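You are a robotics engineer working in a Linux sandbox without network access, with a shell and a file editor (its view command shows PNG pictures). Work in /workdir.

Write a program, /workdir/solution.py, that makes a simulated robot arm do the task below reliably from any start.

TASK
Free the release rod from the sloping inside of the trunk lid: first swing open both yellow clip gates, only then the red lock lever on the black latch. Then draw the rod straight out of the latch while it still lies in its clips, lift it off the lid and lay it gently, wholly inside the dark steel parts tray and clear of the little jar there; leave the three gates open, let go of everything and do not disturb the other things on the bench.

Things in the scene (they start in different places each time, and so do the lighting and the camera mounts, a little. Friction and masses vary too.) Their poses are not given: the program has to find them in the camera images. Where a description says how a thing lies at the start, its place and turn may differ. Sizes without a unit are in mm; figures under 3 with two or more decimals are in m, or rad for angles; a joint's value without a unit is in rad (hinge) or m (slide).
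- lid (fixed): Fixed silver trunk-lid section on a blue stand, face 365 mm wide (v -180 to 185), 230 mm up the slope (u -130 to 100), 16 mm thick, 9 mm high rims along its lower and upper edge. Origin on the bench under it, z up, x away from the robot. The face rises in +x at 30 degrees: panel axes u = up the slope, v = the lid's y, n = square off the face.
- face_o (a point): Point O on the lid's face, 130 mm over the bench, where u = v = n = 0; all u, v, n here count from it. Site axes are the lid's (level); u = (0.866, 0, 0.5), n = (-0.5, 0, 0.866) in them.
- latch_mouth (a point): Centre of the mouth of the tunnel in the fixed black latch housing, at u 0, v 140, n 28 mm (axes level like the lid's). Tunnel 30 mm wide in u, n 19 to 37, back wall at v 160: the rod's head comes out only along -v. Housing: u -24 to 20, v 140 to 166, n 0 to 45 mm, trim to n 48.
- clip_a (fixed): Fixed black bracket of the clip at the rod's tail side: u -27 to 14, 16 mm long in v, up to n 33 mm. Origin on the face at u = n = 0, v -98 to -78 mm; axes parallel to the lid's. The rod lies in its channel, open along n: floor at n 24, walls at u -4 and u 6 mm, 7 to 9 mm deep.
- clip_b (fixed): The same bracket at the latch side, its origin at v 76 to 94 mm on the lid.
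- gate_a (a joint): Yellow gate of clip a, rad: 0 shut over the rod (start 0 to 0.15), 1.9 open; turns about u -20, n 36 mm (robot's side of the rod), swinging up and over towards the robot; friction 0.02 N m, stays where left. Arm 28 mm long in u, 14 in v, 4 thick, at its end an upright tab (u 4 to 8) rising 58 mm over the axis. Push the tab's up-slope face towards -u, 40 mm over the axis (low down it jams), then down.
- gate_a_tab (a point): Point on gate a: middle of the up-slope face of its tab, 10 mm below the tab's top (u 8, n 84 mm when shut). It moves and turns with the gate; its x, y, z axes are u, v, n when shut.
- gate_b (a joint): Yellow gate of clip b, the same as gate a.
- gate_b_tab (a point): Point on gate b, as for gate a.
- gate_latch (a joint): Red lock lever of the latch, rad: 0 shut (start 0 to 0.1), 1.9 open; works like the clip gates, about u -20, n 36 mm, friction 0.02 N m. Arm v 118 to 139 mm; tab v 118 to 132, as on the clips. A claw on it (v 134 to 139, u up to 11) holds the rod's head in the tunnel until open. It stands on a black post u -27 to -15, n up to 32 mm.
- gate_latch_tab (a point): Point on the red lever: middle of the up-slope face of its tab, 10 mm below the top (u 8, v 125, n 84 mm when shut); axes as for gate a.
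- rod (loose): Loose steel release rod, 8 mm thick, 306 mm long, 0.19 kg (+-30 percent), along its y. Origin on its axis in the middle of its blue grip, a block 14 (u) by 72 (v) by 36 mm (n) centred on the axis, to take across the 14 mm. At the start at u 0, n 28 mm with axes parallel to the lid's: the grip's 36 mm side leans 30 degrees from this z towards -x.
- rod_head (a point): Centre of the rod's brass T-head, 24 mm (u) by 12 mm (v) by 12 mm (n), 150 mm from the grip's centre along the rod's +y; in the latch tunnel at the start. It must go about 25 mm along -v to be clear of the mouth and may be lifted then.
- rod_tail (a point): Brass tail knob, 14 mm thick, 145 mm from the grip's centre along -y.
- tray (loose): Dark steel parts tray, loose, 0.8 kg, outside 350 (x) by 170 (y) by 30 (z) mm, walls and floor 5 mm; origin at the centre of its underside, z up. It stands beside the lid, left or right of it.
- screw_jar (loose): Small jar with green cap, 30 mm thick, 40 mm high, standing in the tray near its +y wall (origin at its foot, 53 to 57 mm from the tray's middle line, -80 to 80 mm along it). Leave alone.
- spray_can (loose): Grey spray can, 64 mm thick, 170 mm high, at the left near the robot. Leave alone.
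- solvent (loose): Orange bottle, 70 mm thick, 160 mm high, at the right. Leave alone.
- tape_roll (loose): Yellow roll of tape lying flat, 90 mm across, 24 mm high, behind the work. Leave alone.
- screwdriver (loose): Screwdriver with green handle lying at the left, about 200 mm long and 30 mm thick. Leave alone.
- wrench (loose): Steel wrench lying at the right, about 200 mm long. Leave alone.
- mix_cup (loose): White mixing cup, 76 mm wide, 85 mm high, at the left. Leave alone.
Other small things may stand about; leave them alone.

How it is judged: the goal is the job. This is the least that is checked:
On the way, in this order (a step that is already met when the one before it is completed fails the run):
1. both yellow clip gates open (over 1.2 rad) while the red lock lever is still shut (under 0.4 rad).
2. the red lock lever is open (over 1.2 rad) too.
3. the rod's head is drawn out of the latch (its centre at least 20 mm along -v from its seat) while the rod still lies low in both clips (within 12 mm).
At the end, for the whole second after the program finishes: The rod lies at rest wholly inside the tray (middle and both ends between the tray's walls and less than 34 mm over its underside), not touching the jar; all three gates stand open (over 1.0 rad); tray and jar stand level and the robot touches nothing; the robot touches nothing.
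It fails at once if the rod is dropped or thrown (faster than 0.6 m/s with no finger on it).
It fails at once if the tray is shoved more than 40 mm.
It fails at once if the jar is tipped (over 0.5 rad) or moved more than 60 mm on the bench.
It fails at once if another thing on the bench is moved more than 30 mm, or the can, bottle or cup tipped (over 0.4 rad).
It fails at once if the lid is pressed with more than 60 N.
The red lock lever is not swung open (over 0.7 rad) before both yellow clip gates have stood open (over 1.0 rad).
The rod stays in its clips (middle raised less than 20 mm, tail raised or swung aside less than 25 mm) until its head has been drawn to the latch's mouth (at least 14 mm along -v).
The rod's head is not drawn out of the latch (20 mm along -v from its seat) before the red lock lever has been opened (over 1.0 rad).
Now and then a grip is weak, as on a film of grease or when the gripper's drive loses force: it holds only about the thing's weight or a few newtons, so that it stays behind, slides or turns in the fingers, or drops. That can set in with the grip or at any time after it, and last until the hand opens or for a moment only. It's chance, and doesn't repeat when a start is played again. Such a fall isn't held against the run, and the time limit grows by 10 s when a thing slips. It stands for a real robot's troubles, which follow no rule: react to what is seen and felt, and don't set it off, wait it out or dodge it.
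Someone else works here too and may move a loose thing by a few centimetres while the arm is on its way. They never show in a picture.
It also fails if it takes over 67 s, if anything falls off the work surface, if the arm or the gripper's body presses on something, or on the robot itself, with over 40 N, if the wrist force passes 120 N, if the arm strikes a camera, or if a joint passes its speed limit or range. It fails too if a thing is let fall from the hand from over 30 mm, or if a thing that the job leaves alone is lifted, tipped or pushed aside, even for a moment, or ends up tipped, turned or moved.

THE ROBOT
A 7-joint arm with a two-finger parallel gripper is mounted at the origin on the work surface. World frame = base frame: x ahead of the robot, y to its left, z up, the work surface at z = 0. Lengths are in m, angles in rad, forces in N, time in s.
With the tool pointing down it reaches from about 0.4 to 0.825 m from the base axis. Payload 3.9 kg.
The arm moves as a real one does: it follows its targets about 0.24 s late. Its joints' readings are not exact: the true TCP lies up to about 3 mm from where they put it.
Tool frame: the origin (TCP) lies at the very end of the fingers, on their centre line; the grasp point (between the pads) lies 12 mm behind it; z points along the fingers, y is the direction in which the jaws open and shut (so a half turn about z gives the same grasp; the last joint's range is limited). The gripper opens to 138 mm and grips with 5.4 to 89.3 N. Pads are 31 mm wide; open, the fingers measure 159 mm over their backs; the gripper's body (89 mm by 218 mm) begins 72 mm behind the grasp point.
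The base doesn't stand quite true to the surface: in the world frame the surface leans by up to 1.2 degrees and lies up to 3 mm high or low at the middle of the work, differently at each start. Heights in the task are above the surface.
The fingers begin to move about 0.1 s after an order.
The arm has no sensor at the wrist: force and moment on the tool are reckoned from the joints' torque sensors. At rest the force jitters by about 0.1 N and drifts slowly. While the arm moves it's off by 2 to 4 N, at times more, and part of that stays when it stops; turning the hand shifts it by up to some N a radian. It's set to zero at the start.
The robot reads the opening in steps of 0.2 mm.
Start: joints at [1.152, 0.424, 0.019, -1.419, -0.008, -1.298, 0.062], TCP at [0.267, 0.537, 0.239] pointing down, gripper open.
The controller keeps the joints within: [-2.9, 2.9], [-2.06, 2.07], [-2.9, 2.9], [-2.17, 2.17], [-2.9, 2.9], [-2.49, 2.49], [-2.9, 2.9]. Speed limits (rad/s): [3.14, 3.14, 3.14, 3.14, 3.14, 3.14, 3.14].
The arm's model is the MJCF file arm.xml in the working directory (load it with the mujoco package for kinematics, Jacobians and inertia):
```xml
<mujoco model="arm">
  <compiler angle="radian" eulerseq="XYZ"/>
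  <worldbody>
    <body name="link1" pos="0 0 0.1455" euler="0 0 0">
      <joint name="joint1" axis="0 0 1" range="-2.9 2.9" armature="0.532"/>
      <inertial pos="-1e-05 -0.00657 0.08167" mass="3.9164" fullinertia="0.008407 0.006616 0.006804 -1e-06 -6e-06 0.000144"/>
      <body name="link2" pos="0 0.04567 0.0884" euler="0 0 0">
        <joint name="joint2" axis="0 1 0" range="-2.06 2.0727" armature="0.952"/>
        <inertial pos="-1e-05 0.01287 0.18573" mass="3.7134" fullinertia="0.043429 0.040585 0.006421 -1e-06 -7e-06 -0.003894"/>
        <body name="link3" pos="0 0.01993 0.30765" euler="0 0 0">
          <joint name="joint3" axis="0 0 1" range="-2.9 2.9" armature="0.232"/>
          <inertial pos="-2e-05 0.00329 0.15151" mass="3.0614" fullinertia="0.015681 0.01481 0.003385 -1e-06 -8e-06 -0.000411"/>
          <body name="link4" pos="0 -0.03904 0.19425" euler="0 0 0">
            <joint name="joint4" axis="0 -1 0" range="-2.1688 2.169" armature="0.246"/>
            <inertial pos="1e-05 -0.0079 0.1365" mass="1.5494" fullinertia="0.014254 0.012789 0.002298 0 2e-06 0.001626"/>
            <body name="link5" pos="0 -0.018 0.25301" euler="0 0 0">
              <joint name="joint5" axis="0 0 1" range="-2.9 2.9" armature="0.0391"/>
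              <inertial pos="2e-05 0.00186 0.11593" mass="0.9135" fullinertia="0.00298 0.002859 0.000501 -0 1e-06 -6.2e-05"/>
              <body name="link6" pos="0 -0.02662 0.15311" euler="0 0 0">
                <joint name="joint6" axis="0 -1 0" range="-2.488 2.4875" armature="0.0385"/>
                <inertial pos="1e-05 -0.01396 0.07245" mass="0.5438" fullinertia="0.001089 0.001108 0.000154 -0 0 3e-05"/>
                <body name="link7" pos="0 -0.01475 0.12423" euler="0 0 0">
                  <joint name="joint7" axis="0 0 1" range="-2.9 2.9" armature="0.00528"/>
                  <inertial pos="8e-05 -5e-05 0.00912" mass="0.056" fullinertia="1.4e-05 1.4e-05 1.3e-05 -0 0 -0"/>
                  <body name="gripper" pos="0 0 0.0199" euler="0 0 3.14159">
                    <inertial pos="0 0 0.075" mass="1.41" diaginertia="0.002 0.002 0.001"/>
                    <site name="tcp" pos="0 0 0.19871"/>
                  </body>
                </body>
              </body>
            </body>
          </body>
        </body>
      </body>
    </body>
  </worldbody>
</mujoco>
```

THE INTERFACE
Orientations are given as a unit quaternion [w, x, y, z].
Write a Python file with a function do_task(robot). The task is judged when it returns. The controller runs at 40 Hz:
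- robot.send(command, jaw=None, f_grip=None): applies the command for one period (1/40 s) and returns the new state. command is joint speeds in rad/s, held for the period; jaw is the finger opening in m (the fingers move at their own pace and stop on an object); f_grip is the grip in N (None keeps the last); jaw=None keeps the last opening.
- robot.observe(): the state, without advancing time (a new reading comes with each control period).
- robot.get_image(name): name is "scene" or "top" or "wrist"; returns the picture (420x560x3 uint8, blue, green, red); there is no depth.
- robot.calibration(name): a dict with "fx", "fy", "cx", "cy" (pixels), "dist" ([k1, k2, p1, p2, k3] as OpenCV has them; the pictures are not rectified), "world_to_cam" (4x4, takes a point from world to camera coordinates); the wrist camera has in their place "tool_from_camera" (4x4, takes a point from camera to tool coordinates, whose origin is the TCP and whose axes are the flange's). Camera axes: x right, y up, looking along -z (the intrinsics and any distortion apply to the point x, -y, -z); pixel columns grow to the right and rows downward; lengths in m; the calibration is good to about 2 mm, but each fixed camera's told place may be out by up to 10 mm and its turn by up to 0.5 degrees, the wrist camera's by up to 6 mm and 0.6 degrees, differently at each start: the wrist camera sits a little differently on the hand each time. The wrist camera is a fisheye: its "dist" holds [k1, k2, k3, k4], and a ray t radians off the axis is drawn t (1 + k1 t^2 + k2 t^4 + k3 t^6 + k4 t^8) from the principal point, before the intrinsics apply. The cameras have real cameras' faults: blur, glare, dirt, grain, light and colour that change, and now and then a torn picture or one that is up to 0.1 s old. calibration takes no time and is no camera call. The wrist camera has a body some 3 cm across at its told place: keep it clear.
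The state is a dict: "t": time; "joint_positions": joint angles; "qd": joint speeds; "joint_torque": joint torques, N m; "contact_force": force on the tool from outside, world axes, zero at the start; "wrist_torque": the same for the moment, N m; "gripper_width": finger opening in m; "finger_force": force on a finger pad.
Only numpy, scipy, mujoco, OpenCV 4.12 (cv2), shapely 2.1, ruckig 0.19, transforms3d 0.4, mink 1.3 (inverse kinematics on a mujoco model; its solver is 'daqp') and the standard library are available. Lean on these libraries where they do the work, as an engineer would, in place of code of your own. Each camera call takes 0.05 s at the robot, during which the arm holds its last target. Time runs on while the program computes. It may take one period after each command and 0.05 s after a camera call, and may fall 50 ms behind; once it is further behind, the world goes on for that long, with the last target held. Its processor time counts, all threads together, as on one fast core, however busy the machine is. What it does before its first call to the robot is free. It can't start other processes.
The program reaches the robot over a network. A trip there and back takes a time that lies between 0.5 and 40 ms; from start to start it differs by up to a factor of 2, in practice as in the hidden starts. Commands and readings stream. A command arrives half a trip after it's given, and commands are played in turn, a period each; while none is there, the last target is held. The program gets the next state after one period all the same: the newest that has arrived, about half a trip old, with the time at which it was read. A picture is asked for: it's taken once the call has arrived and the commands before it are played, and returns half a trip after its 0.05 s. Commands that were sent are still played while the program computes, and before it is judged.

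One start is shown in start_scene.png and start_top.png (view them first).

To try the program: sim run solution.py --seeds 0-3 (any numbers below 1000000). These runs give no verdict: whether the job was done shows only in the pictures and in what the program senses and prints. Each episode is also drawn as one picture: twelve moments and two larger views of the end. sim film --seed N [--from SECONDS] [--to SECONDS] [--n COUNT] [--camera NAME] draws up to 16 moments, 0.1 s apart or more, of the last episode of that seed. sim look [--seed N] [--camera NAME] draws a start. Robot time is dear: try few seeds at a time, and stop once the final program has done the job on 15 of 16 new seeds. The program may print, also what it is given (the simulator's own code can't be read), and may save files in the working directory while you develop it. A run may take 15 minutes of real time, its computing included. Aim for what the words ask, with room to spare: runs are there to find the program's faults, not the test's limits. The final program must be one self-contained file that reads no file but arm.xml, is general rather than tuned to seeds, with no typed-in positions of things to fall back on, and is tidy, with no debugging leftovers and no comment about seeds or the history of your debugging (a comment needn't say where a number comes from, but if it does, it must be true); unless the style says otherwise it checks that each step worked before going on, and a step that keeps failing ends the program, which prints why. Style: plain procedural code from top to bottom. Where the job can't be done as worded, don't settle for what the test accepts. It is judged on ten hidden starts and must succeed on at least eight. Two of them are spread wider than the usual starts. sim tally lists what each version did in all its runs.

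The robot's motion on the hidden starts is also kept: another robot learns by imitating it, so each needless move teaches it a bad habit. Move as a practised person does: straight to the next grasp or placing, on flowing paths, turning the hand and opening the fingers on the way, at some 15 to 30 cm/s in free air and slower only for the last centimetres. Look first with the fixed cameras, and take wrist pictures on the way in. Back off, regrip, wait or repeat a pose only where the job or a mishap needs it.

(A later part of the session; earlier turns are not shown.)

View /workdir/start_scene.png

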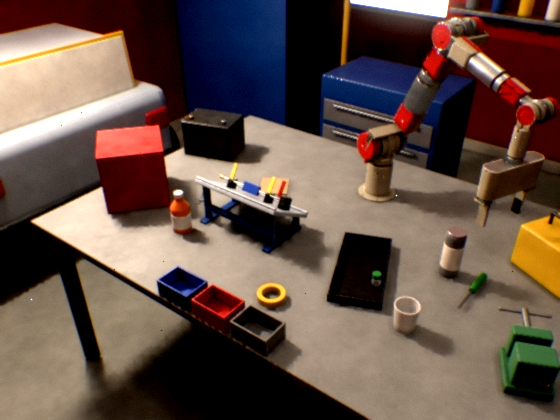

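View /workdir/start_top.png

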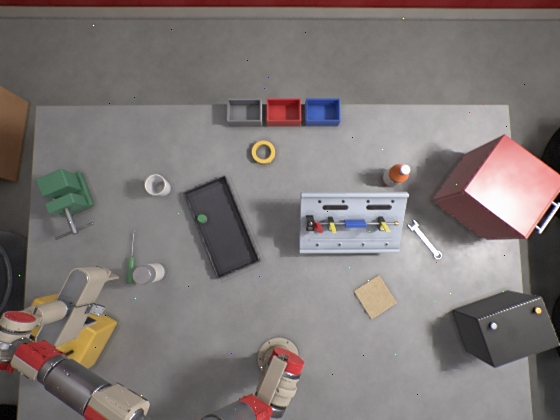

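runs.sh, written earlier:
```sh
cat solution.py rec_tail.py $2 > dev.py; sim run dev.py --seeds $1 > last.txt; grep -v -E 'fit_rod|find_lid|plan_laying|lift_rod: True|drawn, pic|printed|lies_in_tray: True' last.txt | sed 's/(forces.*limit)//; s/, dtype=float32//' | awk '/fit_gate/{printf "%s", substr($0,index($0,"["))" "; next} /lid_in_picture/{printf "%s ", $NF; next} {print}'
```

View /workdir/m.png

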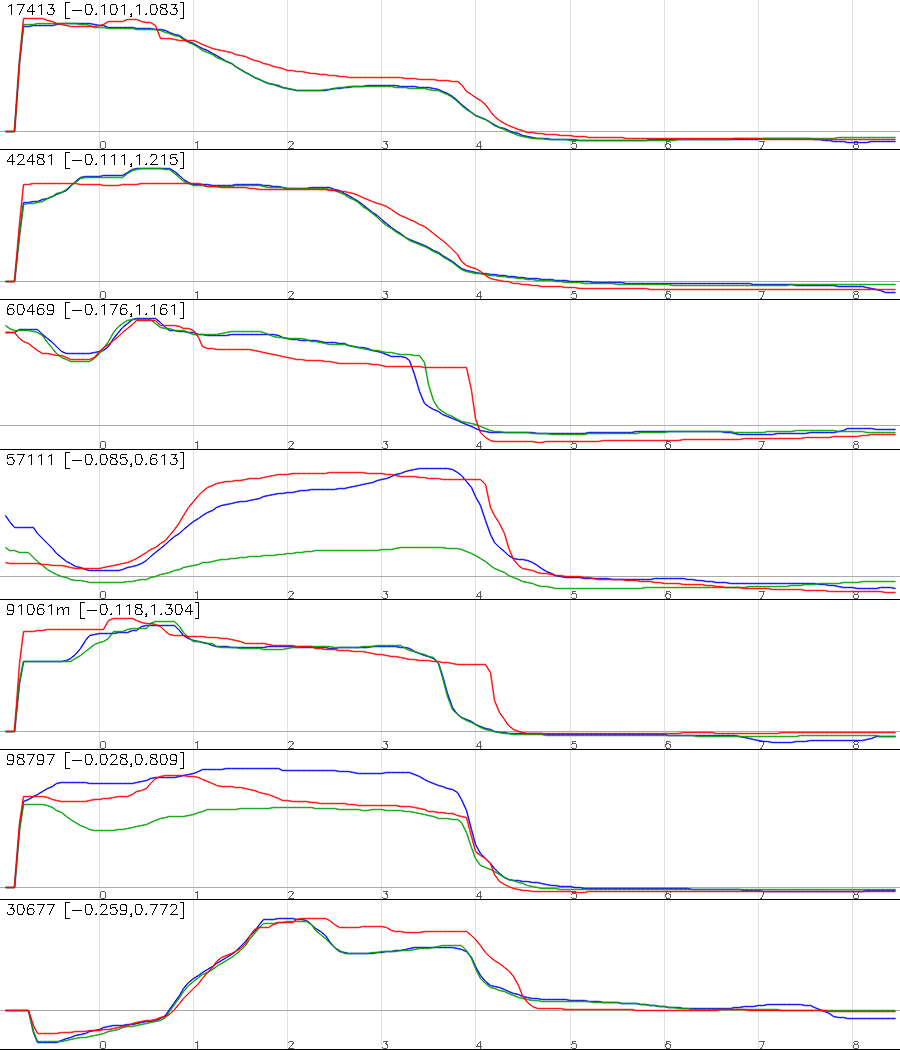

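```bash
cd /workdir && wc -l solution.py && sed -n 1,480p solution.py
```

```bash
cd /workdir && sed -n 481,1000p solution.py; cat t6.py; cat runs.sh
```

```text
1122 solution.py
"""Free the release rod from the trunk lid and lay it in the parts tray.

Poses are 4x4 matrices. The lid's frame has its origin at O and the axes u, v, n.
The rod's frame has y along the rod, x across the grip's 14 mm and z along its 36 mm.
"""
import itertools
from collections import deque
from types import SimpleNamespace

import cv2
import mink
import mujoco
import numpy as np
import shapely
from scipy.ndimage import median_filter
from scipy.optimize import least_squares
from scipy.spatial.transform import Rotation

cv2.setNumThreads(1)

# ---------------------------------------------------------------- the things (m, rad)

SLOPE = np.radians(30)
FACE_HEIGHT = 0.130
LID_CORNERS = np.array([[-.13, -.18, 0], [.1, -.18, 0], [.1, .185, 0], [-.13, .185, 0]])
# The bolt holes in the lid's face, measured from wrist pictures.
HOLES = np.array([[u, v, 0] for u in (-.0973, .0707) for v in (-.130, -.045, .040, .120)])
HINGE = np.array([-.020, 0, .036])
CLIP_A_RANGE = np.arange(-.098, -.0779, .002)
CLIP_B_RANGE = np.arange(.076, .0941, .002)
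LEVER_V = 0.125
ROD_N = 0.028
ROD_ENDS = np.array([[0, -.152, 0], [0, .156, 0]])
GRIP_HALF = np.array([.007, .036, .018])
BLUE_HALF = np.array([.0068, .0345, .0175])   # the grip without its rounded edges
TRAY_HALF = np.array([.175, .085])
TRAY_WALL = 0.005
TRAY_HEIGHT = 0.030
JAR_RADIUS, JAR_HEIGHT, JAR_Y = 0.015, 0.040, 0.055
BOTTLE_RADIUS = 0.035
CUBE = np.array(list(itertools.product((-1, 1), repeat=3)))

# ---------------------------------------------------------------- the robot

DT = 1 / 40
MODEL = mujoco.MjModel.from_xml_path("arm.xml")
DATA = mujoco.MjData(MODEL)
SERVO_DELAY, SERVO_LAG = 0.13, 0.14
FINGER_THICKNESS = 0.0103
# Outline of the shut fingertips on the camera's side, measured from wrist pictures.
FINGER_OUTLINE = np.array([[.010, -.0122, -.04], [.0113, -FINGER_THICKNESS, 0],
                           [.0113, FINGER_THICKNESS, 0], [.010, .0122, -.04]])
BODY_HALF = (0.045, 0.109)
BODY_ABOVE_ROD = (0.072, 0.180)
HAND_ROW = 298            # wrist pictures show only the gripper's body below this row

FAST, BRISK, SLOW, CREEP = 0.28, 0.18, 0.07, 0.016
ACCELERATION = 0.5
TURN_SPEED, JOINT_SPEED = 1.2, 1.6
GATE_TILT = np.radians(20)  # from -n towards upright, which keeps the elbow off its limit
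GRIP_FORCE = 30.0
DRAW = 0.029
CARRY_HEIGHT = 0.235
SEARCH_HEIGHT = 0.30
TRIES = 4


class Failed(Exception):
    """A step kept failing; the message says why."""


# ---------------------------------------------------------------- poses

def pose(position=(0, 0, 0), rotvec=(0, 0, 0)):
    T = np.eye(4)
    T[:3, :3] = cv2.Rodrigues(np.array(rotvec, float))[0]
    T[:3, 3] = position
    return T


def apply(T, points):
    return np.asarray(points) @ T[:3, :3].T + T[:3, 3]


def inverse(T):
    return np.linalg.inv(T)


def raised(T, offset):
    """The pose T moved by a world offset."""
    return pose(offset) @ T


def at_height(T, z):
    return raised(T, (0, 0, z - T[2, 3]))


def backed_off(tool, distance):
    return tool @ pose((0, 0, -distance))


def hand_over(u, v, n, tilt=0.0):
    """Tool pose in the lid's or the rod's frame: pointing along -n, jaws along u."""
    T = pose((u, v, n), (0, tilt, 0))
    T[:3, :3] = T[:3, :3] @ [[0, 1, 0], [1, 0, 0], [0, 0, -1]]
    return T


def tool_pose(q):
    DATA.qpos[:] = q
    mujoco.mj_kinematics(MODEL, DATA)
    T = pose(DATA.site_xpos[0])
    T[:3, :3] = DATA.site_xmat[0].reshape(3, 3)
    return T


# ---------------------------------------------------------------- motion

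TOOL_TASK = mink.FrameTask("tcp", "site", position_cost=1.0, orientation_cost=0.3)
POSTURE_TASK = mink.PostureTask(MODEL, cost=2e-3, gain=0.3)
CONFIGURATION = mink.Configuration(MODEL)
HARD_LIMIT = mink.ConfigurationLimit(MODEL, gain=0.5, min_distance_from_limits=0.04)
EASY_LIMIT = mink.ConfigurationLimit(MODEL, gain=0.5, min_distance_from_limits=0.04)
EASY_LIMIT.lower[:] = MODEL.jnt_range[:, 0] + [.5, .5, .5, .13, .5, .5, .5]
EASY_LIMIT.upper[:] = MODEL.jnt_range[:, 1] - [.5, .5, .5, .13, .5, .5, .5]

# Joint goals pass through a bell-shaped window, which rounds every corner of the path.
# The lead term cancels most of the servo's own lag.
BELL = np.hanning(20) / np.hanning(20).sum()
WINDOW = (BELL + 0.07 / DT * (BELL - np.roll(BELL, 1)))[:0:-1]


def solve_ik(q, goal, posture, limit=HARD_LIMIT, rounds=2):
    CONFIGURATION.update(q)
    TOOL_TASK.set_target(mink.SE3.from_matrix(goal))
    POSTURE_TASK.set_target(posture)
    for _ in range(rounds):
        step = mink.solve_ik(CONFIGURATION, [TOOL_TASK, POSTURE_TASK], 1.0, "daqp", limits=[limit])
        CONFIGURATION.integrate_inplace(step / max(1.0, np.abs(step).max() / 0.3), 1.0)
    return CONFIGURATION.q.copy()


def choose_posture(arm, goals):
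    """The elbow posture that serves some tool poses with little motion and room to the limits."""
    bearing = np.arctan2(goals[-1][1, 3], goals[-1][0, 3])
    heading = np.arctan2(goals[-1][1, 0], goals[-1][0, 0])
    now = arm.goals[-1]
    guesses = [[bearing + swivel, .3 + twist / 2, -swivel, -1.8, twist, -.9, bearing - heading]
               for swivel, twist in ((-.5, 0), (0, 0), (.5, 0), (1, 0), (1.6, 0), (1, 1.2), (1.6, 1.2))]
    costs, postures = [], []
    for guess in [now, *guesses]:
        guess = np.clip(guess, EASY_LIMIT.lower, EASY_LIMIT.upper)
        posture = solve_ik(guess, goals[-1], guess, EASY_LIMIT, rounds=14)
        path = np.array([solve_ik(posture, goal, posture, rounds=7) for goal in goals])
        miss = sum(np.abs(tool_pose(q) - goal).max() for q, goal in zip(path, goals))
        crowding = np.clip(np.abs(path) - EASY_LIMIT.upper, 0, None) / (HARD_LIMIT.upper - EASY_LIMIT.upper)
        costs.append(np.linalg.norm(path[0] - now) + np.abs(np.diff(path, axis=0)).sum()
                     + 0.5 * abs(posture[2]) + 2 * (crowding ** 2).sum() + 200 * miss)
        postures.append(posture)
    return postures[np.argmin(costs)]


def connect(robot):
    state = robot.observe()
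    q = np.array(state["joint_positions"])
    return SimpleNamespace(
        robot=robot, state=state, goal=tool_pose(q), speed=0.0, posture=q, target=q, offset=np.zeros(7),
        goals=deque([q] * len(WINDOW), len(WINDOW)), expected=deque([(state["t"], q)], 12),
        forces=deque([np.zeros(3)] * 3, 3), jaw=None, touching=False,
        calibration={name: robot.calibration(name) for name in ("top", "wrist")},
        mount=np.array(robot.calibration("wrist")["tool_from_camera"]))


def tick(arm, q=None):
    """Run one control period towards the joint goal q (by default the last one)."""
    arm.goals.append(arm.goals[-1] if q is None else q)
    wanted = WINDOW @ np.array(arm.goals)
    target = np.clip(wanted + arm.offset, MODEL.jnt_range[:, 0] + .025, MODEL.jnt_range[:, 1] - .025)
    speed = np.clip((target - arm.target) / DT, -2.2, 2.2)
    arm.target = arm.target + speed * DT
    arm.state = arm.robot.send(speed, jaw=arm.jaw, f_grip=GRIP_FORCE)
    arm.forces.append(np.array(arm.state["contact_force"]))

    # While slow and free, learn the steady difference between targets and readings.
    now, (before, lagged) = arm.state["t"], arm.expected[-1]
    arm.expected.append((now, wanted + (lagged - wanted) * np.exp((before - now) / SERVO_LAG)))
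    if not arm.touching:
        times, angles = zip(*arm.expected)
        expected = np.array([np.interp(now - SERVO_DELAY, times, a) for a in np.transpose(angles)])
        gain = 1.5 / (1 + (np.abs(arm.state["qd"]).max() / 0.35) ** 2)
        arm.offset += gain * DT * np.clip(expected - arm.state["joint_positions"], -.006, .006)


def go(arm, goal, speed, arrive=FAST, posture=None, until=None):
    """Lead the tool along a line, slowing to arrive; the arm trails and flows into the next line.

    Returns False if it was stopped because until() came true.
    """
    start, first_posture = arm.goal, arm.posture
    angles = Rotation.from_matrix([start[:3, :3], goal[:3, :3]]).as_euler("ZYX")
    turn = (angles[1] - angles[0] + np.pi) % (2 * np.pi) - np.pi
    shift = goal[:3, 3] - start[:3, 3]
    length = left = max(np.linalg.norm(shift), np.abs(turn).max() / TURN_SPEED * speed, 1e-6)
    while left > 0:
        arm.speed = min(speed, arm.speed + 2 * ACCELERATION * DT, np.sqrt(arrive ** 2 + 2 * ACCELERATION * left))
        step = arm.speed * DT if left > 1.5 * arm.speed * DT else left
        share = 1 - (left - step) / length
        arm.goal = pose(start[:3, 3] + share * shift)
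        arm.goal[:3, :3] = Rotation.from_euler("ZYX", angles[0] + share * turn).as_matrix()
        if posture is not None:
            arm.posture = first_posture + share * (posture - first_posture)
        last = arm.goals[-1]
        q = solve_ik(last, arm.goal, arm.posture)
        if np.linalg.norm(tool_pose(q)[:3, 3] - arm.goal[:3, 3]) > 0.02:
            raise Failed(f"the arm cannot reach {goal[:3, 3].round(3)}")
        allowed = min(1.0, JOINT_SPEED * DT / max(np.abs(q - last).max(), 1e-9))
        left -= max(allowed, 0.1) * step
        tick(arm, last + allowed * (q - last))
        if until and until():
            halt(arm)
            return False
    return True


def wait(arm, seconds=0.6, until=None):
    """Let the arm catch up with its goal. Returns False if until() stopped it."""
    arm.speed = 0.0
    for _ in range(round(seconds / DT)):
        tick(arm)
        if until and until():
            halt(arm)
            return False
    return True


def halt(arm):
    """Stop: against something, where the arm is now; in free air, smoothly."""
    if np.linalg.norm(force(arm)) > 4 and np.abs(arm.state["qd"]).max() < 0.6:
        arm.goals.extend([np.array(arm.state["joint_positions"])] * len(WINDOW))
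    arm.goal, arm.speed = tool_pose(arm.goals[-1]), 0.0


def tool_now(arm):
    return tool_pose(arm.state["joint_positions"])


def force(arm):
    return np.mean(arm.forces, axis=0)


def pressed(arm, direction, limit):
    """A test that comes true once the force along direction has grown by limit."""
    before = force(arm)
    return lambda: (force(arm) - before) @ direction > limit


# ---------------------------------------------------------------- pictures

def look(arm, name):
    """Take a picture; returns its camera and its log-colour channels, white-balanced."""
    image = arm.robot.get_image(name)
    arm.state = arm.robot.observe()
    calibration = arm.calibration[name]
    view = SimpleNamespace(fisheye=name == "wrist", dist=np.array(calibration["dist"], float),
                           focal=np.array([calibration["fx"], calibration["fy"]]),
                           centre=np.array([calibration["cx"], calibration["cy"]]))
    if view.fisheye:
        view.tool = tool_pose(arm.state["joint_positions"] - 0.06 * np.array(arm.state["qd"]))
        view.pose = view.tool @ arm.mount
        view.jaw = arm.state["gripper_width"]
        image = image[:HAND_ROW]
    else:
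        view.pose = inverse(calibration["world_to_cam"])
    logs = cv2.log(cv2.GaussianBlur(cv2.medianBlur(image, 3).astype(np.float32), (0, 0), 0.7) + 10)
    b, g, r = cv2.split(logs)
    middle = np.s_[:230:4, 130:400:4]
    b -= np.median((b - g)[middle])
    r -= np.median((r - g)[middle])
    view.logs, view.grey = logs, (b + g + r) / 3
    view.blue, view.red = b - r, r - g
    view.yellow, view.green = np.minimum(r, g) - b, g - np.maximum(r, b)
    return view


def to_pixels(view, points):
    """Pixels of points given in the camera's frame."""
    x, y = points[..., 0] / -points[..., 2], points[..., 1] / points[..., 2]
    r2 = x * x + y * y + 1e-12
    if view.fisheye:
        angle = np.arctan(np.sqrt(r2))
        scale = angle * np.polyval([*view.dist[::-1], 1], angle * angle) / np.sqrt(r2)
        x, y = x * scale, y * scale
    else:
        k1, k2, p1, p2, k3 = view.dist
        scale = np.polyval([k3, k2, k1, 1], r2)
        x, y = (x * scale + 2 * p1 * x * y + p2 * (r2 + 2 * x * x),
                y * scale + 2 * p2 * x * y + p1 * (r2 + 2 * y * y))
    return np.stack([x, y], axis=-1) * view.focal + view.centre


def project(view, points, frame=np.eye(4)):
    return to_pixels(view, apply(inverse(view.pose) @ frame, points))


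def on_plane(view, pixels, height, frame=np.eye(4)):
    """Where the rays through pixels meet the plane z = height of a frame, in that frame."""
    undistort = cv2.fisheye.undistortPoints if view.fisheye else cv2.undistortPoints
    flat = (np.reshape(pixels, (-1, 1, 2)) - view.centre) / view.focal
    x, y = undistort(flat, np.eye(3), view.dist).reshape(-1, 2).T
    camera = inverse(frame) @ view.pose
    rays = np.c_[x, -y, -np.ones_like(x)] @ camera[:3, :3].T
    return camera[:3, 3] + rays * (height - camera[2, 3]) / rays[:, 2:]


def sample(channel, pixels, outside=0.0):
    table = pixels.reshape(-1, pixels.shape[-2], 2).astype(np.float32)
    values = cv2.remap(channel, table, None, cv2.INTER_LINEAR, borderValue=outside)
    return values.reshape(pixels.shape[:-1] + channel.shape[2:])


def blobs(mask, smallest, largest):
    """The pixel lists of the connected patches of a mask whose area is in range."""
    count, labels, stats, _ = cv2.connectedComponentsWithStats(mask.astype(np.uint8))
    return [np.argwhere(labels[y:y + h, x:x + w] == label)[:, ::-1] + (x, y)
            for label, (x, y, w, h, area) in enumerate(stats) if label and smallest <= area <= largest]


def grid(*axes):
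    return np.stack(np.meshgrid(*axes, indexing="ij"), axis=-1).reshape(-1, len(axes))


def spread(reach, step):
    return np.arange(-round(reach / step), round(reach / step) + 1) * step


def clear_of_hand(view, margin=9):
    """Mask of the wrist picture's pixels that the fingers do not hide."""
    mask = np.ones(view.grey.shape, np.uint8)
    for side in (-1, 1):
        corners = (CUBE * (.0115, .006, .038) + (0, view.jaw / 2 + .006, -.038)) * (1, side, 1)
        cv2.fillConvexPoly(mask, cv2.convexHull(project(view, corners, view.tool).astype(np.int32)), 0)
    return cv2.erode(mask, np.ones((margin, margin), np.uint8))


def align_camera(arm, view):
    """Correct the wrist camera's mount so that the shut fingertips lie where they are seen."""
    told = np.array(arm.calibration["wrist"]["tool_from_camera"])
    # Nothing counts as darker than the fingers' metal, lest the black pads pass for their edge.
    metal = sample(view.grey, to_pixels(view, apply(inverse(told), grid([.01], spread(.008, .001), [-.02, -.04]))))
    grey = np.maximum(view.grey, np.float32(np.percentile(metal, 65)))
    best = np.zeros(3)
    for reach, step, gap in ((.009, .001, 2.5), (.0015, .00025, 1.2)):
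        # Each trial is a shift along the tool's x and y and a little more or less thickness.
        trials = grid(best[0] + spread(reach, step), best[1] + spread(reach, step), spread(.0005, .0005))
        corners = FINGER_OUTLINE + trials[:, None, 2:] * np.sign(FINGER_OUTLINE * (0, 1, 0))
        corners -= trials[:, None] * (1, 1, 0)
        marks = 0
        for a, b in ((0, 1), (1, 2), (2, 3)):
            points = np.linspace(corners[:, a], corners[:, b], 14, axis=1)[:, 1:-1]
            pixels = to_pixels(view, apply(inverse(told), points))
            dx, dy = pixels[0, -1] - pixels[0, 0]
            outward = gap * np.array([dy, -dx]) / np.hypot(dx, dy)
            brighter = sample(grey, pixels + outward) - sample(grey, pixels - outward)
            marks += np.tanh(brighter / 0.4).mean(axis=1) / 3
        best = trials[marks.argmax()]
    if marks.max() < 0.2:
        return False
    arm.mount = pose(best * (1, 1, 0)) @ told
    view.pose = view.tool @ arm.mount
    return True


# ---------------------------------------------------------------- finding the lid and its gates

def lid_frame(x, y, yaw, height=FACE_HEIGHT):
    return pose((x, y, height), (0, 0, yaw)) @ pose(rotvec=(0, -SLOPE, 0))


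def find_lid(view):
    """Rough lid from above: a blue grip in line with two yellow gates and a red lever."""
    best_score, best = 0.12, None
    lines = np.r_[np.linspace(-.025, .025, 5), CLIP_A_RANGE, CLIP_B_RANGE, LEVER_V]
    marks = np.c_[0 * lines, lines, np.where(np.abs(lines) < .03, .04, .055)]
    marks = apply(lid_frame(0, 0, 0), marks)
    yaws = spread(0.7, 0.02)
    turned = marks @ Rotation.from_euler("z", yaws).as_matrix().transpose(0, 2, 1)
    blue, yellow, red = (cv2.GaussianBlur(c, (0, 0), 1.2) for c in (view.blue, view.yellow, view.red))
    for patch in blobs(blue > 0.25, 40, 600):
        grip = on_plane(view, patch.mean(axis=0), marks[2, 2])[0]
        origins = grip - turned[:, 2]
        pixels = project(view, turned + origins[:, None])
        clip_a, clip_b = np.split(sample(yellow, pixels[:, 5:-1]), [len(CLIP_A_RANGE)], axis=1)
        parts = [sample(blue, pixels[:, :5]).mean(axis=1), clip_a.max(axis=1), clip_b.max(axis=1),
                 sample(red, pixels[:, -1:])[:, 0]]
        score = np.prod(np.clip(parts, 0, None), axis=0) ** 0.25
        i = score.argmax()
        if score[i] > best_score:
            best_score = score[i]
            best = SimpleNamespace(
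                frame=lid_frame(*origins[i, :2], yaws[i]), sightings=[],
                gates=[CLIP_A_RANGE[clip_a[i].argmax()], CLIP_B_RANGE[clip_b[i].argmax()], LEVER_V])
    return best


def match_holes(view, frame):
    """Pair the lid's holes with dark round spots; returns the holes and their pixels."""
    smooth = cv2.GaussianBlur(view.grey, (0, 0), 3.5)
    xx, yy, xy = (cv2.Sobel(smooth, cv2.CV_32F, *order) for order in ((2, 0), (0, 2), (1, 1)))
    roundness = (xx + yy) / 2 - np.hypot((xx - yy) / 2, xy)
    peaks = (roundness == cv2.dilate(roundness, np.ones((11, 11)))) & (roundness > 0.008)
    rows, columns = np.nonzero((peaks & (clear_of_hand(view) > 0))[6:-6, 6:-6])
    rows, columns = rows + 6, columns + 6
    if not len(rows):
        return [], []
    spots = np.c_[columns, rows].astype(float)
    for axis, (dr, dc) in enumerate(((0, 1), (1, 0))):
        low, mid, high = (smooth[rows + k * dr, columns + k * dc] for k in (-1, 0, 1))
        spots[:, axis] += np.clip((low - high) / (2 * (low - 2 * mid + high)), -1.5, 1.5)

    seen = on_plane(view, spots, 0, frame) @ [1, 1j, 0]
    holes = HOLES @ [1, 1j, 0]
    turned = holes * np.exp(grid(spread(.06, .03), spread(.12, .03)) @ [1, 1j])[:, None]
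    trials = np.array([turned + seen[s] - turned[:, h, None]
                       for s, h in np.argwhere(np.abs(seen[:, None] - holes) < 0.04)]).reshape(-1, len(holes))
    if not len(trials):
        return [], []
    misses = np.abs(trials[:, :, None] - seen)
    miss = misses[np.clip(1 - (misses.min(axis=2) / 0.008) ** 2, 0, 1).sum(axis=1).argmax()]
    found = miss.min(axis=1) < 0.006
    return HOLES[found], spots[miss.argmin(axis=1)[found]]


def fit_lid(sightings, frame):
    """The lid frame that best explains the holes seen, given that it stands about level."""
    def moved(x):
        return frame @ pose(x[:3], x[3:])

    def errors(x):
        T = moved(x)
        pixel_errors = [(project(view, holes, T) - spots).ravel() for view, holes, spots in sightings]
        return np.concatenate([*pixel_errors, [(T[2, 3] - FACE_HEIGHT) / .012, T[2, 1] / .02,
                                               (T[2, 0] - np.sin(SLOPE)) / .02]])
    return moved(least_squares(errors, np.zeros(6), loss="soft_l1", x_scale=.01, max_nfev=12, ftol=1e-3).x)


def lid_in_picture(view, lid):
    """Set view.lid to the lid's frame as the picture has it. Returns the sighting, if there is one."""
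    view.lid = lid.frame
    holes, spots = match_holes(view, lid.frame)
    while len(holes) >= 4 and np.ptp(holes[:, 0]) > 0:
        frame = fit_lid([(view, holes, spots)], lid.frame)
        misses = np.linalg.norm(project(view, holes, frame) - spots, axis=1)
        if misses.max() < 2:
            view.lid = frame
            return view, holes, spots
        holes, spots = holes[misses < misses.max()], spots[misses < misses.max()]
    return None


def measure_lid(arm, lid):
    """Refine the lid's pose, and the first time the camera's mount, from a picture taken slowly."""
    for _ in range(TRIES):
        view = look(arm, "wrist")
        if (lid.sightings or align_camera(arm, view)) and (sighting := lid_in_picture(view, lid)):
            lid.sightings.append(sighting)
            lid.frame = fit_lid(lid.sightings, view.lid) if len(lid.sightings) > 1 else view.lid
            return view
        wait(arm, 0.15)
    raise Failed("the wrist camera cannot make out the lid")


def glance_at_lid(arm, lid):
    view = look(arm, "wrist")
    lid_in_picture(view, lid)
    return view


def bench_height(lid, place):
    """Height of the bench at a place, from the lid's height and half of its uncertain lean."""
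    level = lid.frame @ pose(rotvec=(0, SLOPE, 0))
```

```text
    return level[2, 3] - FACE_HEIGHT - 0.5 * level[:2, 2] @ (place - level[:2, 3])


def fit_gate(view, colour, places, angles):
    """The place along v and the angle at which a gate's outline covers its colour best."""
    arm_and_tab = np.array([CUBE * (.014, .007, .002) + (.014, 0, 0), CUBE * (.002, .007, .029) + (.026, 0, .029)])
    trials = grid(places, angles)
    turns = Rotation.from_euler("y", -trials[:, 1]).as_matrix()
    corners = np.einsum("tij,bcj->tbci", turns, arm_and_tab) + HINGE
    corners[..., 1] += trials[:, 0, None, None]
    pixels = project(view, corners, view.lid).round().astype(np.int32)
    low, high = np.maximum(pixels.min(axis=(0, 1, 2)) - 3, 0), pixels.max(axis=(0, 1, 2)) + 3
    area = np.s_[low[1]:high[1], low[0]:high[0]]
    clear = clear_of_hand(view)[area]
    seen = colour[area] & (clear > 0)
    if seen.sum() < 50:
        return None
    overlaps = []
    for boxes in pixels - low.astype(np.int32):
        drawn = np.zeros_like(clear)
        for box in boxes:
            cv2.fillConvexPoly(drawn, cv2.convexHull(box), 1)
        drawn = (drawn & clear) > 0
        overlaps.append(np.count_nonzero(drawn & seen) / np.count_nonzero(drawn | seen))
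    return trials[np.argmax(overlaps)] if max(overlaps) > 0.3 else None


def place_clip(view, lid, index):
    found = fit_gate(view, view.yellow > 0.09, (CLIP_A_RANGE, CLIP_B_RANGE)[index], [0, 0.15])
    if found is not None:
        lid.gates[index] = found[0]


def gate_is_open(view, lid, index):
    colour = view.red > np.maximum(0.12, view.yellow) if index == 2 else view.yellow > 0.09
    found = fit_gate(view, colour, lid.gates[index] + spread(.004, .004), np.arange(0, 1.91, 0.1))
    return found is not None and found[1] > 1.28


# ---------------------------------------------------------------- finding the tray

def tray_scorer(view):
    """A function that rates (x, y, z, yaw) poses: a sharp rim, darker within than without."""
    sharp = np.hypot(cv2.Sobel(view.grey, cv2.CV_32F, 1, 0), cv2.Sobel(view.grey, cv2.CV_32F, 0, 1))
    sharp = cv2.GaussianBlur(np.tanh((sharp / 0.5) ** 2), (0, 0), 2.0) * np.float32(view.fisheye)
    maps = np.dstack([cv2.GaussianBlur(view.grey, (0, 0), 1.2 if view.fisheye else 0.5), sharp])
    if view.fisheye:
        maps[clear_of_hand(view) == 0] = np.nan
    x, y = TRAY_HALF - TRAY_WALL / 2 * view.fisheye
    along, across = np.linspace(-.16, .16, 10), np.linspace(-.07, .07, 8)
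    outward = np.repeat([1j, -1j, 1, -1], [10, 10, 8, 8])
    outline = np.r_[along + 1j * y, along - 1j * y, x + 1j * across, -x + 1j * across]

    def score(trials):
        turn = np.exp(1j * trials[:, 3:])
        rim, normals = trials[:, :1] + 1j * trials[:, 1:2] + turn * outline, turn * outward
        # A wall whose outer face is in sight ends at its foot, the others at their top.
        outer_face = ((view.pose[0, 3] + 1j * view.pose[1, 3] - rim) / normals).real > 0
        top = np.broadcast_to(trials[:, 2:3] + TRAY_HEIGHT, rim.shape)
        inner, middle, outer = (
            sample(maps, project(view, np.stack([p.real, p.imag, z], axis=-1)), (np.nan, np.nan))
            for p, z in ((rim - .005 * normals, top), (rim, top), (rim + .005 * normals, top - TRAY_HEIGHT * outer_face)))
        marks = np.tanh((outer[..., 0] - inner[..., 0]) / 0.6) + middle[..., 1]
        return np.nan_to_num(marks, nan=0.3).mean(axis=1)
    return score


def fit_tray(score, trials):
    """The best of some rough tray poses, refined; returns (x, y, z, yaw) and its score."""
    best = trials[score(trials).argmax()]
    for scale in (1, 1, 0.4):
        trials = best + scale * grid(spread(.006, .003), spread(.006, .003), [0], spread(.03, .015))
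        marks = score(trials)
        best = trials[marks.argmax()]
    return best, marks.max()


def green_caps(view, floor=0.0):
    """World places of green patches about the size of the jar's cap."""
    caps = []
    for patch in blobs(view.green > 0.18, 15, 6000):
        points = on_plane(view, patch[::1 + len(patch) // 200], floor + JAR_HEIGHT - 0.003)
        if 0.6 * JAR_RADIUS < np.linalg.norm(points.std(axis=0)) * np.sqrt(2) < 1.5 * JAR_RADIUS:
            caps.append(points.mean(axis=0))
    return caps


def tray_frame(fit):
    return pose(fit[:3], (0, 0, fit[3]))


def trays_round(jar, floor, x, y, yaw):
    """Tray poses that have the jar at (x, y) in them."""
    centres = jar[0] + 1j * jar[1] - (x + 1j * y) * np.exp(1j * yaw)
    return np.c_[centres.real, centres.imag, np.full(len(yaw), floor), yaw]


def find_tray(view):
    """The tray from above: a dark rectangle with the green cap near its +y wall."""
    score, best_mark, best = tray_scorer(view), 0.15, None
    places = grid(spread(.09, .006), JAR_Y + spread(.004, .004), spread(1.0, .04))
    for cap in green_caps(view):
        fit, mark = fit_tray(score, trays_round(cap, 0, *places.T))
        if mark > best_mark:
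            best_mark, best = mark, SimpleNamespace(fit=fit, jar=cap)
    return best


def follow_tray(view, tray):
    """Find tray and jar again in a wrist picture, for they may have been moved.

    A tray that has stayed, or has gone along with its jar, is believed more readily than another.
    """
    score, floor, yaw = tray_scorer(view), tray.fit[2], tray.fit[3]
    x, y, _ = apply(inverse(tray_frame(tray.fit)), tray.jar)
    caps = [cap for cap in green_caps(view, floor) if np.linalg.norm(cap - tray.jar) < 0.1]
    jar = min(caps, key=lambda cap: np.linalg.norm(cap - tray.jar), default=None)
    likely = [tray.fit + grid(spread(.005, .005), spread(.005, .005), [0], spread(.03, .03))]
    if jar is not None:
        likely.append(trays_round(jar, floor, *grid(x + spread(.004, .004), y + spread(.004, .004),
                                                    yaw + spread(.4, .025)).T))
    fit, mark = fit_tray(score, np.vstack(likely))
    other, other_mark = fit_tray(score, tray.fit + grid(spread(.06, .0075), spread(.06, .0075), [0], spread(.15, .05)))
    if other_mark > mark + 0.06:
        fit, mark = other, other_mark
    if mark < 0.45:
        return False
    tray.fit, tray.jar = fit, apply(tray_frame(fit), (x, y, JAR_HEIGHT)) if jar is None else jar
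    return True


def look_at_tray(arm, tray):
    for _ in range(TRIES):
        view = look(arm, "wrist")
        if follow_tray(view, tray):
            return view
        wait(arm, 0.1)
    raise Failed("the wrist camera cannot make out the tray")


def find_bottle(view):
    """Footprint of the orange bottle, which may stand within reach of the gripper's body."""
    orange = (view.red + view.yellow > 0.3) & (view.red > 0.4 * view.yellow) & (view.red < 2 * view.yellow)
    patches = blobs(cv2.morphologyEx(orange.astype(np.uint8), cv2.MORPH_OPEN, np.ones((5, 5))), 50, 700)
    return shapely.union_all([shapely.Point(on_plane(view, patch.mean(axis=0), 0.11)[0, :2])
                              .buffer(BOTTLE_RADIUS + .005) for patch in patches])


# ---------------------------------------------------------------- finding the rod

ANY_ROLL = np.radians([0, 45, 90, 135])
COMPASS = np.array([np.cos(np.arange(16) * np.pi / 8), np.sin(np.arange(16) * np.pi / 8)])


def blue_patches(view):
    """Blue patches, each cut at a share of its own strength, which haze and glare weaken."""
    peak = cv2.dilate(cv2.blur(view.blue, (7, 7)), np.ones((25, 25)))
    return blobs((view.blue > 0.45 * peak) & (peak > 0.14), 200, 12000)


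def outline(patch):
    return (patch @ COMPASS).max(axis=0)


def whole_blue_patches(view):
    """The blue patches that neither the hand nor the picture's edge cuts short."""
    clear = cv2.erode(clear_of_hand(view, margin=1), np.ones((5, 5), np.uint8), borderValue=0)
    return [patch for patch in blue_patches(view) if clear[patch[:, 1], patch[:, 0]].mean() > 0.98]


def fit_rod(sightings, guess, doubt, rolls):
    """Fit the grip to (view, outline) pairs, starting from each of some rolls about the rod.

    doubt says how far the guess may be out along and about each of its axes. Returns the
    pose without the roll, the grip's width across that pose's x, and the misfit in pixels.
    """
    def unrolled(x):
        return guess @ pose(x[:3], (x[3], 0, x[5]))

    def errors(x, roll):
        T = unrolled(x) @ pose(rotvec=(0, roll + x[4], 0))
        misses = [outline(project(view, CUBE * BLUE_HALF, T)) - seen for view, seen in sightings]
        return np.concatenate([*misses, 2 * x / doubt])

    fits = [least_squares(errors, np.zeros(6), args=(roll,), loss="soft_l1", x_scale=doubt,
                          max_nfev=12, ftol=1e-3) for roll in rolls]
    fit, roll = min(zip(fits, rolls), key=lambda pair: pair[0].cost)
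    width = 2 * GRIP_HALF @ np.abs([np.cos(roll + fit.x[4]), 0, np.sin(roll + fit.x[4])])
    return SimpleNamespace(pose=unrolled(fit.x), width=width, misfit=np.abs(fit.fun[:-6]).mean())


def sight_rod(view, guess, doubt, rolls=ANY_ROLL):
    """The rod, if the picture shows its grip about where the guess has it."""
    expected = project(view, CUBE * BLUE_HALF, guess)
    distance = lambda patch: np.linalg.norm(patch.mean(axis=0) - expected.mean(axis=0))
    patch = min(blue_patches(view), key=distance, default=None)
    if patch is None or distance(patch) > 0.7 * np.ptp(expected, axis=0).max():
        return None
    rod = fit_rod([(view, outline(patch))], guess, np.array(doubt), rolls)
    return rod if rod.misfit < 3.5 else None


def on_lid(lid, point):
    inside = apply(inverse(lid.frame), point)
    return np.all(inside > LID_CORNERS[0] - (0, 0, .01)) and np.all(inside[:2] < LID_CORNERS[2, :2])


def triangulate_rod(views, lid):
    """The rod from two wrist pictures, with its pose's z square to what it has come to lie on."""
    rods = []
    for patches in itertools.product(*map(whole_blue_patches, views)):
        rays = [np.linspace(*(on_plane(view, patch.mean(axis=0), z)[0] for z in (-.005, .22)), 100)
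                for view, patch in zip(views, patches)]
        gaps = np.linalg.norm(rays[0] - rays[1], axis=1)
        support = pose(rays[0][gaps.argmin()])
        if on_lid(lid, support[:3, 3]):
            support[:3, :3] = lid.frame[:3, :3]
        variances, axes = np.linalg.eigh(np.cov(on_plane(views[0], patches[0][::3], 0, support)[:, :2].T))
        if gaps.min() < 0.012 and 0.05 < np.sqrt(12 * variances[1]) < 0.09:
            guess = support @ pose(rotvec=(0, 0, np.arctan2(-axes[0, 1], axes[1, 1])))
            sightings = [(view, outline(patch)) for view, patch in zip(views, patches)]
            rods.append(fit_rod(sightings, guess, np.array([.02, .02, .02, .12, .5, .3]), ANY_ROLL))
    return min((rod for rod in rods if rod.misfit < 2.5), key=lambda rod: rod.misfit, default=None)


def grip_offset(view, hold):
    """How far the held grip's middle lies from the fingers along the tool's x; None if unseen.

    It follows the grip's top outwards to where the blue gives way to the steel rod.
    """
    top = apply(inverse(hold), CUBE * GRIP_HALF)[:, 2].min()
    along = np.arange(-.01, .085, .0005)
    lines = grid(spread(.001, .001), along, [top])[:, [1, 0, 2]].reshape(3, -1, 3)
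    blue = median_filter(sample(view.blue, project(view, lines, view.tool)).mean(axis=0), 9)
    level = np.percentile(blue, 90)
    if level < 0.07:
        return None
    return along[blue > 0.55 * level].max() - GRIP_HALF[1]


def lies_in_tray(rod, tray):
    inside = inverse(tray_frame(tray.fit)) @ rod
    ends = apply(inside, ROD_ENDS)
    to_jar = shapely.LineString(apply(rod, ROD_ENDS)[:, :2]).distance(shapely.Point(tray.jar[:2]))
    return (np.all(np.abs(ends[:, :2]) < TRAY_HALF - TRAY_WALL) and inside[2, 3] < 0.04
            and to_jar > JAR_RADIUS + 0.012)


# ---------------------------------------------------------------- the gates

def over_gate(lid, index, u, n, aside=0.0):
    """Tool pose at a gate; at clip b the fingers keep a little away from the red lever."""
    v = lid.gates[index] - (0.002 if index == 1 else 0) + aside
    return lid.frame @ hand_over(u, v, n, GATE_TILT)


def come_to_gate(arm, lid, index):
    go(arm, over_gate(lid, index, .034, .130), BRISK, arrive=SLOW)
    go(arm, over_gate(lid, index, .030, .108), SLOW)


def swing_gate(arm, lid, index):
    """Reach in behind the tab, follow it round its hinge with the shut fingertips, and leave."""
    free = force(arm)
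    jammed = lambda: np.linalg.norm(force(arm) - free) > 15
    path = [(.026, .084)]
    for angle in np.linspace(0, 1.95, 9):
        out = 0.028 + FINGER_THICKNESS * abs(np.cos(angle + GATE_TILT))
        path.append(apply(pose(HINGE, (0, -angle, 0)), [out, 0, 0.040])[::2])
    if all(go(arm, over_gate(lid, index, u, n), 0.10, until=jammed) for u, n in path):
        wait(arm, 0.1, until=jammed)
        go(arm, over_gate(lid, index, -.048, .095), BRISK)
    else:
        go(arm, backed_off(arm.goal, .04), BRISK)


def open_gates(arm, lid):
    """Open clip a, clip b and then the red lever; each is seen open before the next is touched.

    Ends above the rod's grip and returns the picture taken there.
    """
    arm.jaw = 0.0
    hover, grasp = over_gate(lid, 0, .040, .146), lid.frame @ pose((0, 0, ROD_N)) @ EDGE_HOLD
    posture = choose_posture(arm, [hover, over_gate(lid, 0, -.065, .055), over_gate(lid, 2, -.065, .055), grasp])
    go(arm, hover, FAST, arrive=0.05, posture=posture)
    go(arm, over_gate(lid, 0, .033, .123), 0.05)
    place_clip(measure_lid(arm, lid), lid, 0)

    for index, name in enumerate(("clip gate a", "clip gate b", "the red lever")):
        for attempt in range(TRIES):
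            if attempt:
                arm.jaw = 0.0
                go(arm, raised(arm.goal, .02 * lid.frame[:3, 2]), BRISK)
                come_to_gate(arm, lid, index)
            swing_gate(arm, lid, index)
            if index == 0:
                go(arm, over_gate(lid, 0, .012, .125, aside=.025), BRISK)
                go(arm, over_gate(lid, 0, .024, .128, aside=.070), 0.13)
            elif index == 1:
                go(arm, over_gate(lid, 1, -.015, .120), BRISK)
                come_to_gate(arm, lid, 2)
            else:
                go(arm, over_gate(lid, 2, -.034, .116, aside=-.035), BRISK)
                come_to_rod(arm, lid.frame @ pose((0, 0, ROD_N)) @ EDGE_HOLD, 2 * GRIP_HALF[0])
            view = measure_lid(arm, lid) if index == 2 else glance_at_lid(arm, lid)
            if gate_is_open(view, lid, index):
                break
            if index == 0:
                come_to_gate(arm, lid, 0)
            wait(arm, 0.4)
            view = glance_at_lid(arm, lid)
            if gate_is_open(view, lid, index):
                break
        else:
            raise Failed(f"{name} does not open")
        if index == 0:
            place_clip(view, lid, 1)
            come_to_gate(arm, lid, 1)
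    return view


# ---------------------------------------------------------------- the rod

# A hold is the tool's pose in the rod's frame. This one takes the grip across its 14 mm.
EDGE_HOLD = hand_over(0, 0, -.011)


def half_sizes(hold):
    """Half the grip's size along the tool's axes."""
    return np.abs(hold[:3, :3].T) @ GRIP_HALF


def hold_as_felt(arm, short):
    """The hold, across the grip's 14 mm or its 36 mm as the fingers' opening tells."""
    flat = arm.state["gripper_width"] > GRIP_HALF[0] + GRIP_HALF[2]
    return pose(rotvec=(0, flat * np.pi / 2, 0)) @ backed_off(EDGE_HOLD, short)


def holding(arm):
    return arm.state["gripper_width"] > 0.006


def come_to_rod(arm, grasp, width, until=None):
    arm.jaw = width + 0.026
    return (go(arm, backed_off(grasp, .105), BRISK, arrive=SLOW, until=until)
            and go(arm, backed_off(grasp, .075), SLOW, until=until))


def give_way(arm, free, axes):
    """A small step of the goal along some axes that eases the force on the tool."""
    push = (force(arm) - free) @ axes
    return axes @ (np.sign(push) * np.clip(np.abs(push) - 3, 0, 15) * 1e-5)


def shut_fingers(arm, ease=0.0):
    """Close softly, then grip, giving way sideways to centre on the rod and easing it off its seat.

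    Returns the force felt before gripping.
    """
    free, arm.touching = force(arm), True
    while arm.state["finger_force"] < 2 and holding(arm) and arm.jaw > 0:
        arm.jaw = max(arm.jaw - 0.07 * DT, 0.0)
        tick(arm)
    arm.jaw = 0.0
    for _ in range(6):
        goal = backed_off(arm.goal, ease / 6)
        go(arm, raised(goal, give_way(arm, free, goal[:3, 1:2])), SLOW)
    return free


def reach_for_rod(arm, grasp, speed):
    """Put the open fingers round the grip. Returns by how much something stopped them short."""
    blocked, touching = pressed(arm, -grasp[:3, 2], 8), pressed(arm, -grasp[:3, 2], 4)
    if go(arm, backed_off(grasp, .022), 2.4 * speed, until=blocked) and go(arm, grasp, speed, until=blocked):
        arm.jaw -= 0.010
        if wait(arm, 0.4, until=blocked):
            return 0.0
    arm.touching = True
    go(arm, backed_off(arm.goal, .01), 0.008, until=lambda: not touching())
    wait(arm, 0.3)
    return (grasp[:3, 3] - tool_now(arm)[:3, 3]) @ grasp[:3, 2]


def open_fingers(arm):
    arm.jaw = arm.state["gripper_width"] + 0.016
    wait(arm, 0.25)
    arm.touching = False


def draw_rod(arm, lid):
    """Grip the rod in its clips and draw it along -v, gripping anew if it stays behind."""
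    u, v, n = lid.frame[:3, :3].T
    tool_v = lambda: tool_now(arm)[:3, 3] @ v
    seat, start = arm.goal, None
    for _ in range(TRIES):
        free = shut_fingers(arm, ease=0.002)
        if not holding(arm):
            raise Failed("the fingers miss the rod's grip")
        slid = look_at_grip(arm, EDGE_HOLD)
        start = tool_v() + slid if start is None else start
        drawn = lambda: start - tool_v() - slid
        # After the planned stroke the goal creeps on, to take up the play in the joints.
        stroke = max(DRAW - drawn(), 0)
        steps = int(stroke / (0.06 * DT)) + 1
        for step in range(steps + 50):
            if step >= steps and drawn() > DRAW - .003 or (force(arm) - free) @ v > 25:
                break
            pull = stroke / steps if step < steps else CREEP * DT * (step > steps + 12)
            go(arm, raised(arm.goal, give_way(arm, free, np.c_[u, n]) - pull * v), SLOW)
        slid = look_at_grip(arm, EDGE_HOLD)
        if drawn() > 0.023 and arm.state["finger_force"] > GRIP_FORCE / 3:
            return
        print("The rod has stayed behind or the grip is weak; gripping it again.")
        open_fingers(arm)
        go(arm, raised(seat, -drawn() * v), SLOW)
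        wait(arm, 0.45)
    raise Failed("the rod does not come out of the latch")


def look_at_grip(arm, hold):
    for _ in range(TRIES):
        slid = grip_offset(look(arm, "wrist"), hold)
        if slid is not None:
            return slid
        wait(arm, 0.1)
    raise Failed("the wrist camera does not show the grip between the fingers")


def lift_rod(arm):
    """Lift the rod squarely off its seat and up to carrying height. Returns False if it is lost."""
    free = force(arm)
    snagged = lambda: np.linalg.norm(force(arm) - free) > 35
    clear = go(arm, backed_off(arm.goal, .012), 0.05, until=snagged)
    arm.touching = False
    clear = clear and go(arm, at_height(arm.goal, CARRY_HEIGHT), BRISK, until=lambda: snagged() or not holding(arm))
    if holding(arm) and not clear:
        raise Failed("the rod is caught and cannot be lifted")
    return clear


def body_room(tall, frame, x, y, roll):
    """Room between tall things and the gripper's body, over (x, y) of a frame and rolled about its x."""
    tall = shapely.transform(tall, lambda p: apply(inverse(frame), np.c_[p, np.full(len(p), frame[2, 3])])[:, :2])
    sides = np.array([y + side * BODY_HALF[1] * np.cos(roll) - behind * np.sin(roll)
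                      for side in (-1, 1) for behind in BODY_ABOVE_ROD])
    return shapely.distance(shapely.box(x - BODY_HALF[0], sides.min(axis=0), x + BODY_HALF[0], sides.max(axis=0)), tall)


def plan_laying(tray, tall, hold, slid):
    """Tool pose that lays the rod along the tray with most room to jar, walls and tall things."""
    frame = tray_frame(tray.fit)
    half, depth = half_sizes(hold), -inverse(hold)[2, 3]   # depth: the fingertips below the rod's axis
    jar = shapely.Point(apply(inverse(frame), tray.jar)[:2])
    x = -slid - ROD_ENDS[:, 1].mean() * hold[1, 0]
    y, roll = grid(spread(.055, .005), spread(.4, .05)).T
    fingers = half[1] + 0.008 + FINGER_THICKNESS + 0.02 * np.abs(roll)
    room = np.min([
        body_room(tall, frame, x, y, roll),
        shapely.distance(shapely.box(x - .016, y - fingers, x + .016, y + fingers), jar) - JAR_RADIUS,
        shapely.distance(shapely.box(-TRAY_HALF[0], y - .015, TRAY_HALF[0], y + .015), jar) - JAR_RADIUS,
        TRAY_HALF[1] - TRAY_WALL - np.abs(y) - fingers], axis=0)
    best = np.argmax(np.minimum(room, 0.016) + 0.05 * np.minimum(room, 0.035) - 0.015 * np.abs(roll))
    y, roll = y[best], roll[best]
    height = TRAY_WALL + max(half[2] * np.cos(roll) + half[1] * abs(np.sin(roll)), depth)
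    return frame @ pose((x, y, height), (roll, 0, 0)) @ pose((0, 0, -depth), (np.pi, 0, 0))


def lower_rod(arm, laying):
    """Lower the rod until the tray's floor is felt, or something else, or the rod is lost."""
    blocked, landed = pressed(arm, (0, 0, 1), 14), pressed(arm, (0, 0, 1), 6)
    for height, speed in ((.08, BRISK), (.045, 0.14), (.012, SLOW)):
        if not go(arm, raised(laying, (0, 0, height)), speed, until=lambda: blocked() or not holding(arm)):
            return
    arm.touching = True
    if go(arm, raised(laying, (0, 0, -.018)), CREEP, until=lambda: landed() or not holding(arm)):
        wait(arm, 0.4, until=landed)


def lay_rod(arm, tray, tall, hold):
    """Carry the rod to the tray and set it down. Returns where it lies, or None if it is lost."""
    lost = lambda: not holding(arm)
    laying = plan_laying(tray, tall, hold, 0.0)
    posture = choose_posture(arm, [at_height(laying, CARRY_HEIGHT), laying])
    # A rod that has slid down in the fingers lands early too, so a second early landing is believed.
    for early in (0.025, 0.04):
        if not (go(arm, at_height(laying, CARRY_HEIGHT), FAST, arrive=0.05, posture=posture, until=lost)
                and go(arm, at_height(laying, CARRY_HEIGHT - .04), SLOW, until=lost)):
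            return None
        slid = grip_offset(look_at_tray(arm, tray), hold) or 0.0
        laying = plan_laying(tray, tall, hold, slid)
        lower_rod(arm, laying)
        if lost():
            return None
        if tool_now(arm)[2, 3] < laying[2, 3] + early:
            middle = apply(tool_now(arm) @ pose((slid, 0, 0)) @ inverse(hold), (0, 0, 0))
            return pose(middle, (0, 0, tray.fit[3] - np.pi / 2))
        print("Something is in the way over the tray; looking again.")
        arm.touching = False
        go(arm, at_height(arm.goal, CARRY_HEIGHT - .04), BRISK)
    raise Failed("the rod cannot be lowered into the tray")


def leave_rod(arm, tray, laid):
    """Let go, draw back and see how the rod lies. Returns None if it is not where it was laid."""
    open_fingers(arm)
    go(arm, backed_off(arm.goal, .03), 0.12)
    go(arm, at_height(arm.goal, CARRY_HEIGHT - .03), FAST, arrive=0.05)
    wait(arm, 0.4)
    for _ in range(TRIES):
        rod = sight_rod(look_at_tray(arm, tray), laid, (.02, .02, .008, .05, .5, .1))
        if rod:
            return rod
    return None


def search_rod(arm, lid, tray):
    """Look for a fallen rod from two places above where it fell, then at the lid's foot and the tray."""
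    fell = tool_now(arm)[:2, 3]
    arm.jaw, arm.touching = 0.138, False
    heading = np.arctan2(arm.goal[1, 0], arm.goal[0, 0])
from rep import *
import glob
for f in sorted(glob.glob('data/r_*.pkl')):
    L,V=views(f); o=[]
    for t,i,_ in ev(L,'grip_offset'):
        v=V[i]; h=S.EDGE_HOLD if v.jaw<.025 else S.pose(rotvec=(0,np.pi/2,0))@S.backed_off(S.EDGE_HOLD,.01)
        g=S.grip_offset(v,h); o.append(None if g is None else round(float(g)*1e3,1))
    print(f[7:-4],o,end=' | ')
cat solution.py rec_tail.py $2 > dev.py; sim run dev.py --seeds $1 > last.txt; grep -v -E 'fit_rod|find_lid|align_cam|grip_offset|plan_laying|lift_rod: True|drawn, pic|printed|lies_in_tray: True' last.txt | sed 's/(forces.*limit)//; s/, dtype=float32//' | awk '/fit_gate/{printf "%s", substr($0,index($0,"["))" "; next} /lid_in_picture/{printf "%s ", $NF; next} {print}'
```

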